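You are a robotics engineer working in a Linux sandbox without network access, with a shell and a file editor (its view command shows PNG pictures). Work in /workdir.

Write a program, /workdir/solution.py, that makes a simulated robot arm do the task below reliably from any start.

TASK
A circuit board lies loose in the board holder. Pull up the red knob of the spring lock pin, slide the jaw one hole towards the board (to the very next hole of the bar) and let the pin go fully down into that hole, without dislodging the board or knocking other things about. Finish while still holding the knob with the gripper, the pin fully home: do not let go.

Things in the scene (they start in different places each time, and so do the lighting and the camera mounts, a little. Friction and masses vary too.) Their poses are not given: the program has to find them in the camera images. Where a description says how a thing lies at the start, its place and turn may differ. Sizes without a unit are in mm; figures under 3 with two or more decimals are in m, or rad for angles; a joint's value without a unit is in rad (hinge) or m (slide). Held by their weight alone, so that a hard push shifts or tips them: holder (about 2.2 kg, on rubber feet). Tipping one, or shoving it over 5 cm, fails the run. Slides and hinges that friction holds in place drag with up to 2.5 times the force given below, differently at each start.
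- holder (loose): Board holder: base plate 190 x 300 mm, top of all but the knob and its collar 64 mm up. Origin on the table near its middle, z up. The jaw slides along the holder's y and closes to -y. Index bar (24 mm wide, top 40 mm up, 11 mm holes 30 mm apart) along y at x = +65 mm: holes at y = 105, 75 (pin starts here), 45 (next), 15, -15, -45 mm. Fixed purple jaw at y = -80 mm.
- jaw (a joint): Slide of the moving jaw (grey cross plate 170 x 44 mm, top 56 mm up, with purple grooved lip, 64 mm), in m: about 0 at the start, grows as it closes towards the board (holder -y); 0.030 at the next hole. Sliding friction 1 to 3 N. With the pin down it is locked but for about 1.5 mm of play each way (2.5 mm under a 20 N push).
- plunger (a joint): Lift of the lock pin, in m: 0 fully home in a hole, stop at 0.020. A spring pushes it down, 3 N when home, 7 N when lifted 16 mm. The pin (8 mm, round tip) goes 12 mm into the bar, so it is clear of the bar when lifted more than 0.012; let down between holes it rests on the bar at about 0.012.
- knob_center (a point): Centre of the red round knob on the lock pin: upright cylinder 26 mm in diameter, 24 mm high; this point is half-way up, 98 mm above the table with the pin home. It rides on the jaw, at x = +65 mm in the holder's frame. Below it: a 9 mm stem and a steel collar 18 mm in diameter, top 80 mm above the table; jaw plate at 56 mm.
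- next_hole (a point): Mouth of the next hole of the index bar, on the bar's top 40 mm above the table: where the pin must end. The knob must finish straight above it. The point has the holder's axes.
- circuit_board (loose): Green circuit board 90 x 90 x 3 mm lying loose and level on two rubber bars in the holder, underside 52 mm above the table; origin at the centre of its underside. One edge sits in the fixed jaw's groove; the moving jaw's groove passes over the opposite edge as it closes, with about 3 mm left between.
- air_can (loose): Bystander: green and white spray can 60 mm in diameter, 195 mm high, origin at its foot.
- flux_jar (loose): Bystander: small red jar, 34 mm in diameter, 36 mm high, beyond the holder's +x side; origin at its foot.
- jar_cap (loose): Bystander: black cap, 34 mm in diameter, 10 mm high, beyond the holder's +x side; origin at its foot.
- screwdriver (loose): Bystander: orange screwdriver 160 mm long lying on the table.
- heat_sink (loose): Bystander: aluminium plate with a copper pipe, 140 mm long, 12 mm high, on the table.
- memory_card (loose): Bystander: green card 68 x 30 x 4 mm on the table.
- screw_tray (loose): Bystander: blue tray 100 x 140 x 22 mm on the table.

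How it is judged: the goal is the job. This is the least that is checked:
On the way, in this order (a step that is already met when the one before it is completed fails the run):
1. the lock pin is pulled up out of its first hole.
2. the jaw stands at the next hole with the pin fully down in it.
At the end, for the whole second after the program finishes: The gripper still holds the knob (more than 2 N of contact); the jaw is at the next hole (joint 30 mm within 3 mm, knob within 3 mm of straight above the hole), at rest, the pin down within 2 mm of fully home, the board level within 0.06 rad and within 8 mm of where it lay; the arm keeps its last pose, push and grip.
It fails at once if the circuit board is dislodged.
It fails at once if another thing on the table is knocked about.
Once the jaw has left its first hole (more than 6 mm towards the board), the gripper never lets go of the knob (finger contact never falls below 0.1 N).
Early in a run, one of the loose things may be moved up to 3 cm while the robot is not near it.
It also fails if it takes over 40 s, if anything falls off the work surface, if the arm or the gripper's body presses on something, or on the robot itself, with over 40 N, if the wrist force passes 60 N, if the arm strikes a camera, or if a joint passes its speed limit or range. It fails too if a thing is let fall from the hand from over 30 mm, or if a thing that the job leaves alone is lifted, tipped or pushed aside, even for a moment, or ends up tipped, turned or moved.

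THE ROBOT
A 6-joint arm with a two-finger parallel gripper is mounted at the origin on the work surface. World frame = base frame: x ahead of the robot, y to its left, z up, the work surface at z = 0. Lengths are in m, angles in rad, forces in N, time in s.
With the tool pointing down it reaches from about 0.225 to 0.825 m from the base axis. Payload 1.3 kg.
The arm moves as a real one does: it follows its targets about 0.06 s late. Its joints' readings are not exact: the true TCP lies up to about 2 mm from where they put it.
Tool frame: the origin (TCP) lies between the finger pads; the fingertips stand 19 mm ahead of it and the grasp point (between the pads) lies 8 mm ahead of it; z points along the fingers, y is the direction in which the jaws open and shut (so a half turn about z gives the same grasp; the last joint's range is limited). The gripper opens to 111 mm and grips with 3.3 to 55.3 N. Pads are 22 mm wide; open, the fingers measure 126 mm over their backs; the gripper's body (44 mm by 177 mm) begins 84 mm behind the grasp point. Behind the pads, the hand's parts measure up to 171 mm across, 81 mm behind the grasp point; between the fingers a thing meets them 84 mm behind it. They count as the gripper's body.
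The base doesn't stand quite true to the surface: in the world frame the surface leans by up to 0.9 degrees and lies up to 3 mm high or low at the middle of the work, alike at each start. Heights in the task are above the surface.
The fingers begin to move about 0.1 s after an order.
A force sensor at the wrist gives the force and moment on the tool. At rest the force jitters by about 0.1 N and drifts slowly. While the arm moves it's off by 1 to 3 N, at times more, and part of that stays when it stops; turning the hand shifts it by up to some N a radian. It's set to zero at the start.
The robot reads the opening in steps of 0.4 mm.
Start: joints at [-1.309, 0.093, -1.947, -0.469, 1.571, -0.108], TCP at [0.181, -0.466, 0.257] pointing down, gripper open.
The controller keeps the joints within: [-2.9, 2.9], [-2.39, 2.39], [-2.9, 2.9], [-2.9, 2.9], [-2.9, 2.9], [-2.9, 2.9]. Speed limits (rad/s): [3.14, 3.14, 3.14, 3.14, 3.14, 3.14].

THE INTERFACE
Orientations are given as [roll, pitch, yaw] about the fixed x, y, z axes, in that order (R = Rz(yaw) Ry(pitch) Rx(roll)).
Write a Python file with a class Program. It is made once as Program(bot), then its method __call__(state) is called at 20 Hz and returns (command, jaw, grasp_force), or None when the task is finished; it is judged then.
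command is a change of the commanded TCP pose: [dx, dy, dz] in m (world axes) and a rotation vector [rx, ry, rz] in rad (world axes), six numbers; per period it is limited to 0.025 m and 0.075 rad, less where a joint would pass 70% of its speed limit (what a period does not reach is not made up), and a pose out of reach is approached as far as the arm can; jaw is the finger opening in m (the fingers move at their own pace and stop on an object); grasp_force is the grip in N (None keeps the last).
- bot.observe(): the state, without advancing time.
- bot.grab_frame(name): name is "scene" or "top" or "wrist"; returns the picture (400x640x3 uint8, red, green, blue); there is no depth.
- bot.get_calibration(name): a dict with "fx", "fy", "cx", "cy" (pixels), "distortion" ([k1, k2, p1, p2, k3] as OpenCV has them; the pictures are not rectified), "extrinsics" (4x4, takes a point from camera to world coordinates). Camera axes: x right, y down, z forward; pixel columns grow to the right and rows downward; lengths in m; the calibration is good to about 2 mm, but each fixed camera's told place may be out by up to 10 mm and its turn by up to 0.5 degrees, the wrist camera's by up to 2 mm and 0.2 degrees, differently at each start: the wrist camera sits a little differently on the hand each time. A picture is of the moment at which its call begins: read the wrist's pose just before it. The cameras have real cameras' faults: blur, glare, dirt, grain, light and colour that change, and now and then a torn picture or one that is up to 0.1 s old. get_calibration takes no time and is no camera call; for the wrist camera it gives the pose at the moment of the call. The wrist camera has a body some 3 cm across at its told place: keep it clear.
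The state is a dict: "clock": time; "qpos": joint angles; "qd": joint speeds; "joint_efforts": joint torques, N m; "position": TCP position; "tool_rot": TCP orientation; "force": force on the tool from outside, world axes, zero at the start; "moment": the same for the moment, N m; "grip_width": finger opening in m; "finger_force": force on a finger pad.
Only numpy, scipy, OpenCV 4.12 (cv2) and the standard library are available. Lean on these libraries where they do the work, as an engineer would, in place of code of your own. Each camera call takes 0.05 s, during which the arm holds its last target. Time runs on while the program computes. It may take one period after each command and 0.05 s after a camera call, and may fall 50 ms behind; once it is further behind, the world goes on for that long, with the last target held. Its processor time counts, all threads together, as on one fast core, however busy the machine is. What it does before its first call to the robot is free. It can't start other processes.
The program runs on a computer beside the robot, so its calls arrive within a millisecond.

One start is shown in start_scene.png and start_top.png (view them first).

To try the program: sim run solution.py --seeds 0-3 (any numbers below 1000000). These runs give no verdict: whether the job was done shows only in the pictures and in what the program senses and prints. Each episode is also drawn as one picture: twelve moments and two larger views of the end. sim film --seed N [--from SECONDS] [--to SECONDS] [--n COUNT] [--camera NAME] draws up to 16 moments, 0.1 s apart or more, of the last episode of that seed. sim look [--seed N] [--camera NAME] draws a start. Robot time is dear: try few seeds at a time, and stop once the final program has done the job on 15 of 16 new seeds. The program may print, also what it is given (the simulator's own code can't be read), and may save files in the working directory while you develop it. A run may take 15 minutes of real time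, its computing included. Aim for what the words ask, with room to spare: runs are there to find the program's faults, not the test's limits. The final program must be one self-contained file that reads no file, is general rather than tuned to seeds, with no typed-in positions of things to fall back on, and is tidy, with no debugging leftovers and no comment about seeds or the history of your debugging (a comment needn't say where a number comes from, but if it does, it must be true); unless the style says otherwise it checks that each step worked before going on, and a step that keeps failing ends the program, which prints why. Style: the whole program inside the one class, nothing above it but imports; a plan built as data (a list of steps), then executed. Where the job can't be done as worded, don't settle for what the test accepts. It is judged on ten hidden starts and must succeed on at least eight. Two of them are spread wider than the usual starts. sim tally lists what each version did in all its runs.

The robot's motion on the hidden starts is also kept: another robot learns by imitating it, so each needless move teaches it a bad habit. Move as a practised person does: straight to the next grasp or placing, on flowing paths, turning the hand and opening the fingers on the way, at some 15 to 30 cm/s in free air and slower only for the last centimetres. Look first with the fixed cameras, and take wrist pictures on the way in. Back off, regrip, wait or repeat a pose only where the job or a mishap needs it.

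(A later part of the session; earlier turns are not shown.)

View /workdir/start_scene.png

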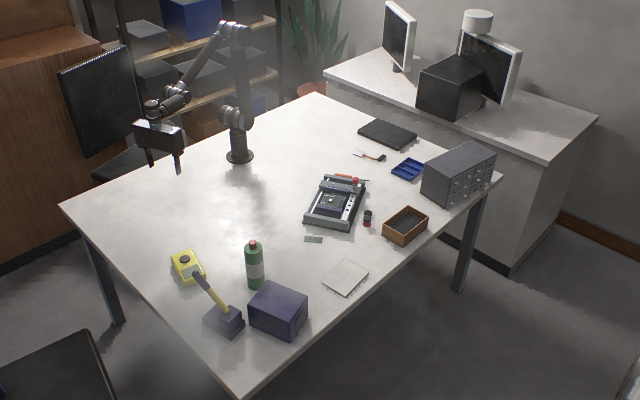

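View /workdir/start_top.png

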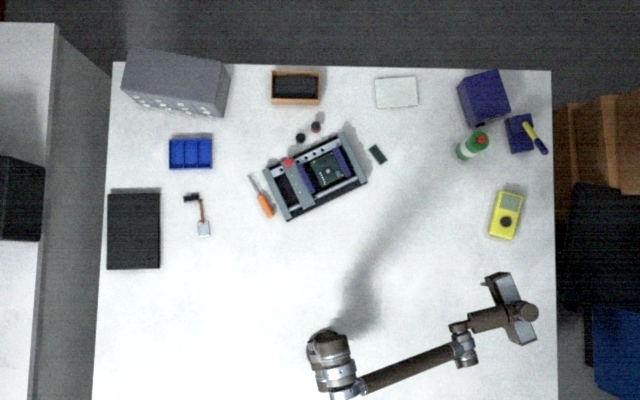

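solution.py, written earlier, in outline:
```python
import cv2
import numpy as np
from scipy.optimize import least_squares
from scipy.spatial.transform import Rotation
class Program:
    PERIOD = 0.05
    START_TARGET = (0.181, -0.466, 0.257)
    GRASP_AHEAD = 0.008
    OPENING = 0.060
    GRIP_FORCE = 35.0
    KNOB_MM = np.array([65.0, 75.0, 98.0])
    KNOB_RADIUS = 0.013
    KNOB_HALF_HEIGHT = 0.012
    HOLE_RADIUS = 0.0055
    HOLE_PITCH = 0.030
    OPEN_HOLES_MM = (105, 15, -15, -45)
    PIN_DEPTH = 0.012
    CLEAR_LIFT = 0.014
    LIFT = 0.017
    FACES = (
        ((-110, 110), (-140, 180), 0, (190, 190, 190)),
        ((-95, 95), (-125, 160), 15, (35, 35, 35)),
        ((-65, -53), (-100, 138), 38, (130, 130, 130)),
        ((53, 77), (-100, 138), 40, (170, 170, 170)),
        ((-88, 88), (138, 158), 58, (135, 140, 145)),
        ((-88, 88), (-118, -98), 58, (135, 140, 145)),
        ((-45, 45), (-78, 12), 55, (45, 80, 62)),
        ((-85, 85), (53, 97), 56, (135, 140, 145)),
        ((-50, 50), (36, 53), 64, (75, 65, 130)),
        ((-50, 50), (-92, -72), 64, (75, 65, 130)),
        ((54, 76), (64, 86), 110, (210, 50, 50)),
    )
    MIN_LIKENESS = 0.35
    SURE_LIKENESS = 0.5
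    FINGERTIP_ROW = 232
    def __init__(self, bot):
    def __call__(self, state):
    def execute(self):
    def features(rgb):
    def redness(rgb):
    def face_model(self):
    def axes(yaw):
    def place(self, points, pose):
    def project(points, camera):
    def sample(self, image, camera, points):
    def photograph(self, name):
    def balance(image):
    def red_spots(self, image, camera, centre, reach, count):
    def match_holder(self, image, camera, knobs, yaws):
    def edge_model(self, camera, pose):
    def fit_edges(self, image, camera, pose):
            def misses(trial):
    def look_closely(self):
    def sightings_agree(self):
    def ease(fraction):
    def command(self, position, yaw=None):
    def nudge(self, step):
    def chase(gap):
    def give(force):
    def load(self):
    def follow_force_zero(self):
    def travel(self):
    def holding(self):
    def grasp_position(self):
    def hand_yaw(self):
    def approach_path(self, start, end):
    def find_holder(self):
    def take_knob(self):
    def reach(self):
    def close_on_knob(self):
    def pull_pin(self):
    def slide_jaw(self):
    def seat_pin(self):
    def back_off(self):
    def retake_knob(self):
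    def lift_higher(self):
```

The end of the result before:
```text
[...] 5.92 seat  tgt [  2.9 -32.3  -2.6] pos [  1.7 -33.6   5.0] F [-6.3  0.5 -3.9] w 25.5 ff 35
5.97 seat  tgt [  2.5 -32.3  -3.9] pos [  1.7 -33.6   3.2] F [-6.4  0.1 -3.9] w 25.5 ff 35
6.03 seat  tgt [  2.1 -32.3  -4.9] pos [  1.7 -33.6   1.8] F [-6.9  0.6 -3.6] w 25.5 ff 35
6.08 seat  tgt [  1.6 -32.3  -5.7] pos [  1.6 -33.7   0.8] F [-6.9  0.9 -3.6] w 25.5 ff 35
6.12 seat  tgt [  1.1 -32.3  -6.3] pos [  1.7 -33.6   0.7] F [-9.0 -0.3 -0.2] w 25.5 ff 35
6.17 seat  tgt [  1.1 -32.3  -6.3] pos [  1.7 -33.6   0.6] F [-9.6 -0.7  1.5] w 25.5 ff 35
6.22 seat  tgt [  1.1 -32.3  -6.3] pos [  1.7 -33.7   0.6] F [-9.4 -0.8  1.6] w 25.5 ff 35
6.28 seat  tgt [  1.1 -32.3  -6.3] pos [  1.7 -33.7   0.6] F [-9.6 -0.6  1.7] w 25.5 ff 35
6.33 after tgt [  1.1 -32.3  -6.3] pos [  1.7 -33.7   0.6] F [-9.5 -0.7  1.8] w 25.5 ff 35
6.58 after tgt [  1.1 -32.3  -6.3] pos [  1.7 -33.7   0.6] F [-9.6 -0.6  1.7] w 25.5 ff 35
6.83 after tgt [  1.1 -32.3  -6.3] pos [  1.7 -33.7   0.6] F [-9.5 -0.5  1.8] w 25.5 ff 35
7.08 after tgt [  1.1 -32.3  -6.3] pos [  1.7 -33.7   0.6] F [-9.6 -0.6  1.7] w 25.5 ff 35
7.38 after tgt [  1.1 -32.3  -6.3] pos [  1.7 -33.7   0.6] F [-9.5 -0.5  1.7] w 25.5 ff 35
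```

```bash
cd /workdir; cat > after.py <<'E'
import pickle,sys,numpy as np,cv2
from solution import Program
np.set_printoptions(precision=1,suppress=True,linewidth=200,floatmode='fixed',sign=' ')
P=Program.__new__(Program); o=[]
for f in sys.argv[1:]:
    d=pickle.load(open(f,'rb')); H=d['holder']; A=P.axes(H[3]); n,st,im,cam,_=d['fr'][-1]; im=im.astype('f4')
    P.OPEN_HOLES_MM=(105,75,-15,-45); em=Program.edge_model
    P.edge_model=lambda c,p:[x[:-16] for x in em(P,c,p)]
    p,sh=P.fit_edges(im,cam,H); p,sh=P.fit_edges(im,cam,p)
    print(f,'holder now-then',(p[:3]-H[:3])@A*1e3,'%.1f deg share %.2f'%(np.degrees(p[3]-H[3]),sh),'tcp rel holder now',(st['position']-p[:3]-(0,0,.008))@A*1e3)
    v=cv2.resize(im.clip(0,255).astype('u1')[...,::-1],None,fx=2,fy=2); a=np.linspace(0,6.28,24); ring=np.c_[np.cos(a),np.sin(a),a*0]
    for pts in (ring*.013+(0,-.03,.012),*[ring*.0055+(0,y/1e3-.075,-.058) for y in P.OPEN_HOLES_MM],(np.array([[85,67,56],[85,23,56],[0,23,56],[0,67,56]])-P.KNOB_MM)/1e3):
        for u in P.project(P.place(pts,p),cam)*2+.5: cv2.circle(v,tuple(u.round().astype(int)),1,(0,255,0),-1)
    o.append(v[280:660,520:1240])
while len(o)%2: o.append(o[0]*0)
cv2.imwrite('m.png',np.vstack([np.hstack(o[i:i+2]) for i in range(0,len(o),2)]))
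E
python3 after.py data/r_*; sim film --seed 1 --from 4.3 --to 8.3 --n 16
```

View /workdir/m.png

View /workdir/pics/film_6_1.png

```text
data/r_0.536_0.146.pkl holder now-then [ 6.2  4.7  4.7] -1.9 deg share 0.61 tcp rel holder now [ -3.1 -30.8  -4.3]
data/r_0.586_-0.073.pkl holder now-then [ 1.3 -4.7  1.1] -0.1 deg share 0.96 tcp rel holder now [  0.4 -29.0  -0.4]
picture: /workdir/pics/part_0_1.png
```

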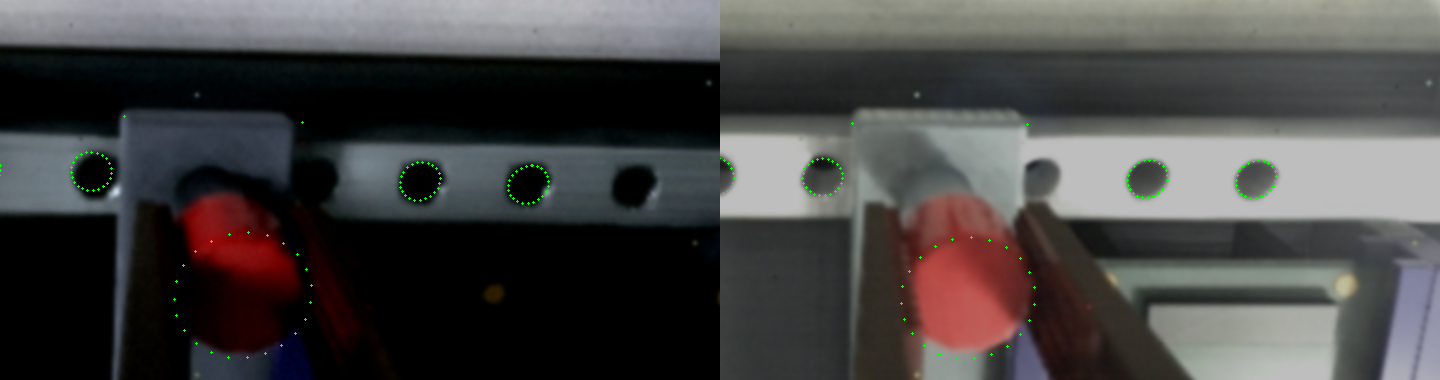

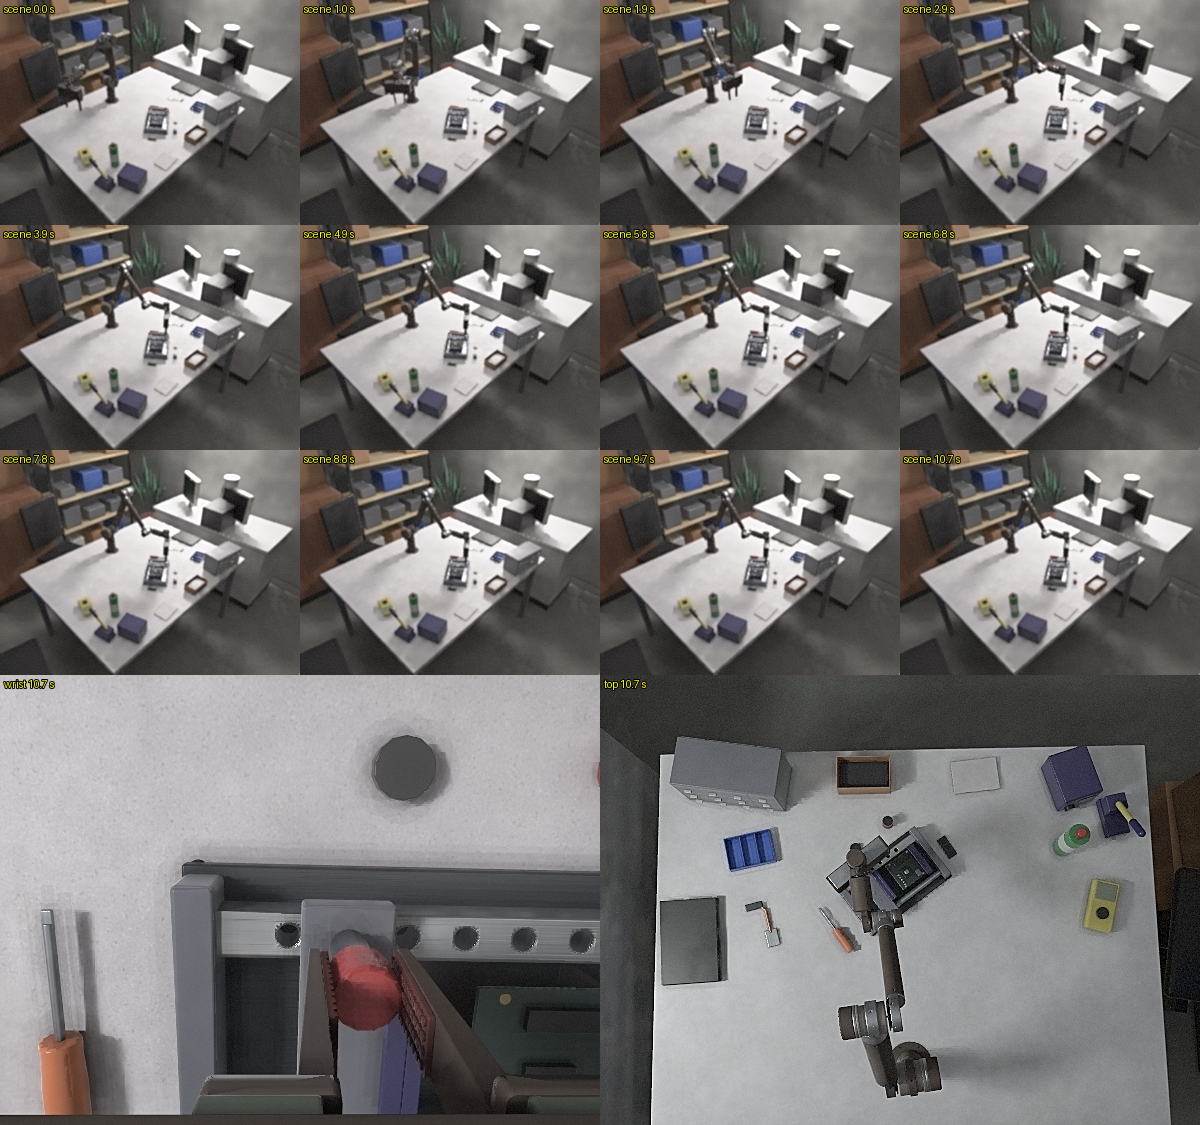

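```bash
cd /workdir; cat > cmp.py <<'E'
import pickle,sys,numpy as np,cv2
from solution import Program
P=Program.__new__(Program); o=[]
for f in sys.argv[1:]:
    d=pickle.load(open(f,'rb')); H=d['holder']; row=[]
    for z in (-.088,-.058):
        y,x=np.meshgrid(np.arange(.1,-.15,-.0004),np.arange(.13,-.03,-.0004))
        pts=P.place(np.stack([x,y,x*0+z],-1),H)
        a,b=[np.nan_to_num(P.sample(d['fr'][i][2].astype('f4').mean(2),d['fr'][i][3],pts)) for i in (2,-1)]
        row.append((np.sqrt(np.dstack([a,a,b])/255).clip(0,1)*255).astype('u1'))
    o.append(np.hstack(row))
cv2.imwrite('m.png',np.vstack(o))
E
python3 cmp.py data/r_*; python3 -c "
import pickle,numpy as np,cv2
np.set_printoptions(precision=1,suppress=True,linewidth=200,floatmode='fixed',sign=' ')
d=pickle.load(open('data/r_0.536_0.146.pkl','rb'));L=[s for s in d['log'] if 4.3<s['clock']<6.6]
print(L[0]['qpos']*57.3)
for s in L: print('%.2f'%s['clock'],(s['qpos']-L[0]['qpos'])*1e3,s['joint_efforts'],s['moment']*10,s['tool_rot'][:2]*1e3)"
```

View /workdir/m.png

```text
[   9.8   26.6 -114.8  -51.4   90.0  -27.5]
4.32 [ 0.0  0.0  0.0  0.0  0.0  0.0] [-1.7 -8.0  4.5 -3.2  0.2  0.1] [ 0.4  0.2  0.3] [-3141.3     0.7]
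4.37 [  0.1   1.5  -0.0  -2.6 -10.1  -0.9] [-1.9 -8.0  4.2 -3.2  0.1  0.2] [-1.9 -4.7  0.5] [ 3132.4     4.4]
4.42 [-3.9  1.5 -0.3 -3.6 -2.0 -6.3] [-2.0 -7.6  4.2 -3.0  0.1  0.1] [ 0.4 -1.2  0.5] [ 3139.2     0.0]
4.47 [-6.6  1.4 -0.4 -3.3  5.0 -6.7] [-1.6 -7.9  4.2 -2.9  0.2  0.2] [-0.1  1.4  0.9] [-3137.6    -2.9]
4.52 [-5.3  1.5 -0.3 -3.4  1.6 -5.4] [ -1.1 -12.7   4.9  -2.0   0.0   0.2] [ 0.1  0.8  0.8] [-3140.6    -1.5]
4.57 [-2.3  1.6  0.2 -2.7 -6.0 -3.7] [ -0.8 -21.1   6.3  -0.8   0.1   0.1] [-0.7 -4.4  0.5] [ 3135.9     2.3]
4.62 [-2.7  0.8  1.2  1.9 -3.5 -3.5] [ -0.9 -23.3   7.2  -0.3   0.1   0.2] [  2.4 -14.7   0.8] [ 3139.4     3.6]
4.67 [-4.5 -2.9  1.5 12.2  1.4 -4.9] [ -0.8 -23.1   8.7  -0.7   0.1   0.1] [  2.1 -11.5   1.7] [-3136.5     6.9]
4.72 [-3.7 -7.3  2.8 21.9 -1.3 -5.0] [ -0.6 -23.6   9.3  -0.8   0.1   0.2] [  2.1 -10.7   2.0] [-3137.0    11.8]
4.77 [ -2.1 -12.4   5.9  31.7  -5.3  -4.3] [ -0.4 -23.9   9.4  -0.8   0.3   0.3] [ -0.4 -11.4   1.8] [-3139.8    14.9]
4.82 [ -2.8 -18.5   9.2  41.9  -3.5  -3.9] [ -0.3 -23.6  10.0  -1.0   0.2   0.3] [ 0.5 -9.1  1.8] [-3137.9    14.8]
4.87 [ -3.1 -24.1  12.2  51.0  -2.8  -3.4] [ -0.1 -24.2  10.7  -1.2   0.3   0.3] [ 0.1 -8.3  2.1] [-3137.0    14.9]
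4.92 [ -2.9 -29.1  14.7  58.5  -3.3  -2.8] [  0.2 -24.3  11.4  -1.3   0.3   0.3] [-0.6 -6.6  2.3] [-3137.4    15.2]
4.97 [ -3.0 -33.1  16.7  64.4  -2.9  -2.4] [  0.4 -24.7  12.0  -1.6   0.4   0.3] [-1.0 -5.3  2.4] [-3137.2    14.9]
5.02 [ -3.0 -36.0  18.3  69.0  -3.1  -2.2] [ -1.8 -24.7  13.0  -1.8   0.4   0.3] [-1.7 -3.0  2.3] [-3137.3    15.0]
5.07 [ -3.1 -37.3  20.2  73.4  -2.6  -2.6] [ -1.9 -25.1  14.1  -2.2   0.4  -0.0] [-2.5  0.9  2.5] [-3136.3    16.0]
5.12 [ -3.3 -37.1  22.2  77.4  -2.2  -5.2] [ -2.8 -24.3  15.6  -2.6   0.4   0.0] [-3.3  4.6  1.6] [-3134.8    17.7]
5.17 [ -6.2 -36.9  24.6  79.5   4.3  -8.3] [ -3.4 -22.4  16.6  -2.9   0.1  -0.1] [-1.0  5.7  1.0] [-3129.1    14.5]
5.22 [-10.4 -36.9  29.4  79.1  10.0  -7.3] [ -3.7 -20.3  15.9  -2.7  -0.0  -0.1] [-0.5  3.8  0.2] [-3126.5     7.2]
5.27 [-15.5 -35.7  35.1  78.6  14.3  -2.6] [ -3.5 -17.1  15.4  -2.5  -0.2  -0.3] [ 1.5 -4.8 -0.5] [-3125.1     0.9]
5.32 [-20.5 -36.3  39.1  79.7  15.5  -6.3] [ -4.0 -12.4  16.4  -2.8  -0.4  -0.4] [ 2.8 -1.1 -2.4] [-3125.6    -2.7]
5.37 [-25.9 -35.2  43.7  79.6  15.5 -12.1] [ -3.6 -12.3  16.0  -3.1  -0.7  -0.5] [ 4.5  1.1 -3.4] [-3127.3    -6.0]
5.42 [-31.4 -31.6  47.7  80.0  14.1 -19.1] [ -3.8 -12.8  16.2  -3.7  -0.7  -0.6] [ 5.2  1.3 -3.8] [-3128.6    -5.5]
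5.47 [-36.8 -26.6  50.6  80.2   9.3 -26.9] [ -3.7 -13.6  16.7  -4.7  -0.6  -0.6] [ 3.9  0.4 -3.6] [-3131.8    -1.2]
5.52 [-42.6 -21.5  53.7  80.4   4.1 -35.4] [ -2.9 -13.9  16.5  -5.8  -0.4  -0.5] [ 1.6  5.0 -2.7] [-3135.1     3.2]
5.57 [-48.3 -18.8  56.9  77.8   0.8 -40.7] [ -1.9 -11.4  15.9  -5.6  -0.2  -0.5] [ 0.4  4.5 -2.4] [-3139.6     2.1]
5.62 [-52.0 -15.3  60.1  74.4   1.7 -44.2] [ -1.8 -12.1  15.3  -5.3  -0.3  -0.4] [ 1.5  4.8 -2.5] [-3140.3    -1.1]
5.67 [-53.6 -13.0  61.4  71.4   1.5 -46.3] [ -2.4 -10.8  15.2  -5.4  -0.4  -0.5] [ 0.9  6.9 -2.7] [-3141.5    -2.6]
5.72 [-54.3  -8.5  61.0  66.6   1.1 -47.4] [ -2.4 -11.2  13.5  -5.6  -0.3  -0.5] [ 0.8  8.8 -2.8] [3141.4   -2.3]
5.77 [-54.5  -2.9  60.4  60.8  -1.2 -47.9] [ -2.0 -11.6  11.3  -6.1  -0.2  -0.5] [-0.9 11.8 -2.9] [3139.6   -0.9]
5.82 [-54.9   2.8  60.6  52.6  -2.0 -47.6] [ -1.4 -11.7   9.0  -6.0  -0.1  -0.4] [-1.1 11.6 -3.0] [3137.6   -2.9]
5.87 [-54.9   7.8  60.4  41.8  -2.3 -47.4] [ -0.8 -11.1   8.1  -5.6  -0.1  -0.4] [-0.8  9.7 -3.3] [3134.4   -7.5]
5.92 [-55.1  11.3  58.2  31.0  -1.7 -47.5] [ 0.3 -8.8  7.5 -5.2 -0.1 -0.3] [-1.3 16.6 -3.1] [3132.5  -12.2]
5.97 [-55.1  13.5  55.8  20.4  -1.8 -47.2] [ 0.5 -6.0  6.7 -4.8 -0.1 -0.2] [-1.9 22.2 -3.2] [3129.3  -17.3]
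6.02 [-55.1  16.2  54.4   9.2  -1.3 -51.2] [ 0.3 -4.9  5.6 -4.2 -0.0 -0.2] [-1.3 21.9 -0.6] [3126.1  -23.7]
6.07 [-55.2  17.8  52.9   1.4  -0.9 -51.4] [ 0.1 -4.0  5.2 -3.9 -0.0 -0.1] [-1.1 24.3 -0.5] [3124.0  -28.0]
6.12 [-55.1  18.2  52.5  -0.4  -1.0 -51.3] [ 0.0 -4.1  5.2 -4.0 -0.0 -0.0] [-1.0 23.9 -0.6] [3123.4  -28.8]
6.17 [-55.2  18.2  52.4  -0.6  -0.9 -51.3] [ 0.0 -4.6  5.3 -4.0 -0.0 -0.1] [-1.1 24.1 -0.5] [3123.4  -28.9]
6.22 [-55.1  18.2  52.4  -0.7  -1.0 -51.3] [-0.1 -7.5  5.3 -3.9 -0.1 -0.0] [-1.2 23.7 -0.7] [3123.3  -28.9]
6.27 [-55.2  18.2  52.2  -1.0  -0.9 -51.3] [ -0.2 -12.1   5.0  -3.2  -0.1  -0.1] [-1.0 22.7 -0.5] [3123.3  -29.1]
6.32 [-55.2  18.2  52.0  -1.4  -0.9 -51.3] [ -0.4 -16.7   4.7  -2.3  -0.1  -0.2] [-0.8 21.2 -0.7] [3123.3  -29.3]
6.37 [-55.3  17.9  51.6  -1.7  -0.6 -51.3] [ -0.4 -17.7   4.6  -1.4  -0.0  -0.1] [ 0.1 14.9 -0.5] [3123.4  -29.6]
6.42 [-55.7  17.3  51.7  -0.7   0.2 -51.4] [ -0.5 -19.8   4.2  -1.2  -0.1  -0.2] [ 1.6  6.6 -0.4] [3124.3  -29.7]
6.47 [-55.9  16.6  52.2   1.3   0.8 -51.4] [ -0.0 -21.7   3.2  -0.8  -0.1  -0.1] [ 3.3 -3.8 -0.4] [3125.2  -29.3]
6.52 [-55.9  15.3  52.3   4.4   1.1 -51.6] [  0.7 -22.5   2.0  -0.3  -0.1  -0.0] [  4.4 -11.0  -0.2] [3126.3  -27.9]
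6.57 [-55.7  13.1  51.3   9.7   0.5 -52.4] [  0.8 -21.4   3.1  -0.6  -0.1  -0.0] [ 3.4 -7.6  0.4] [3127.7  -24.2]
```

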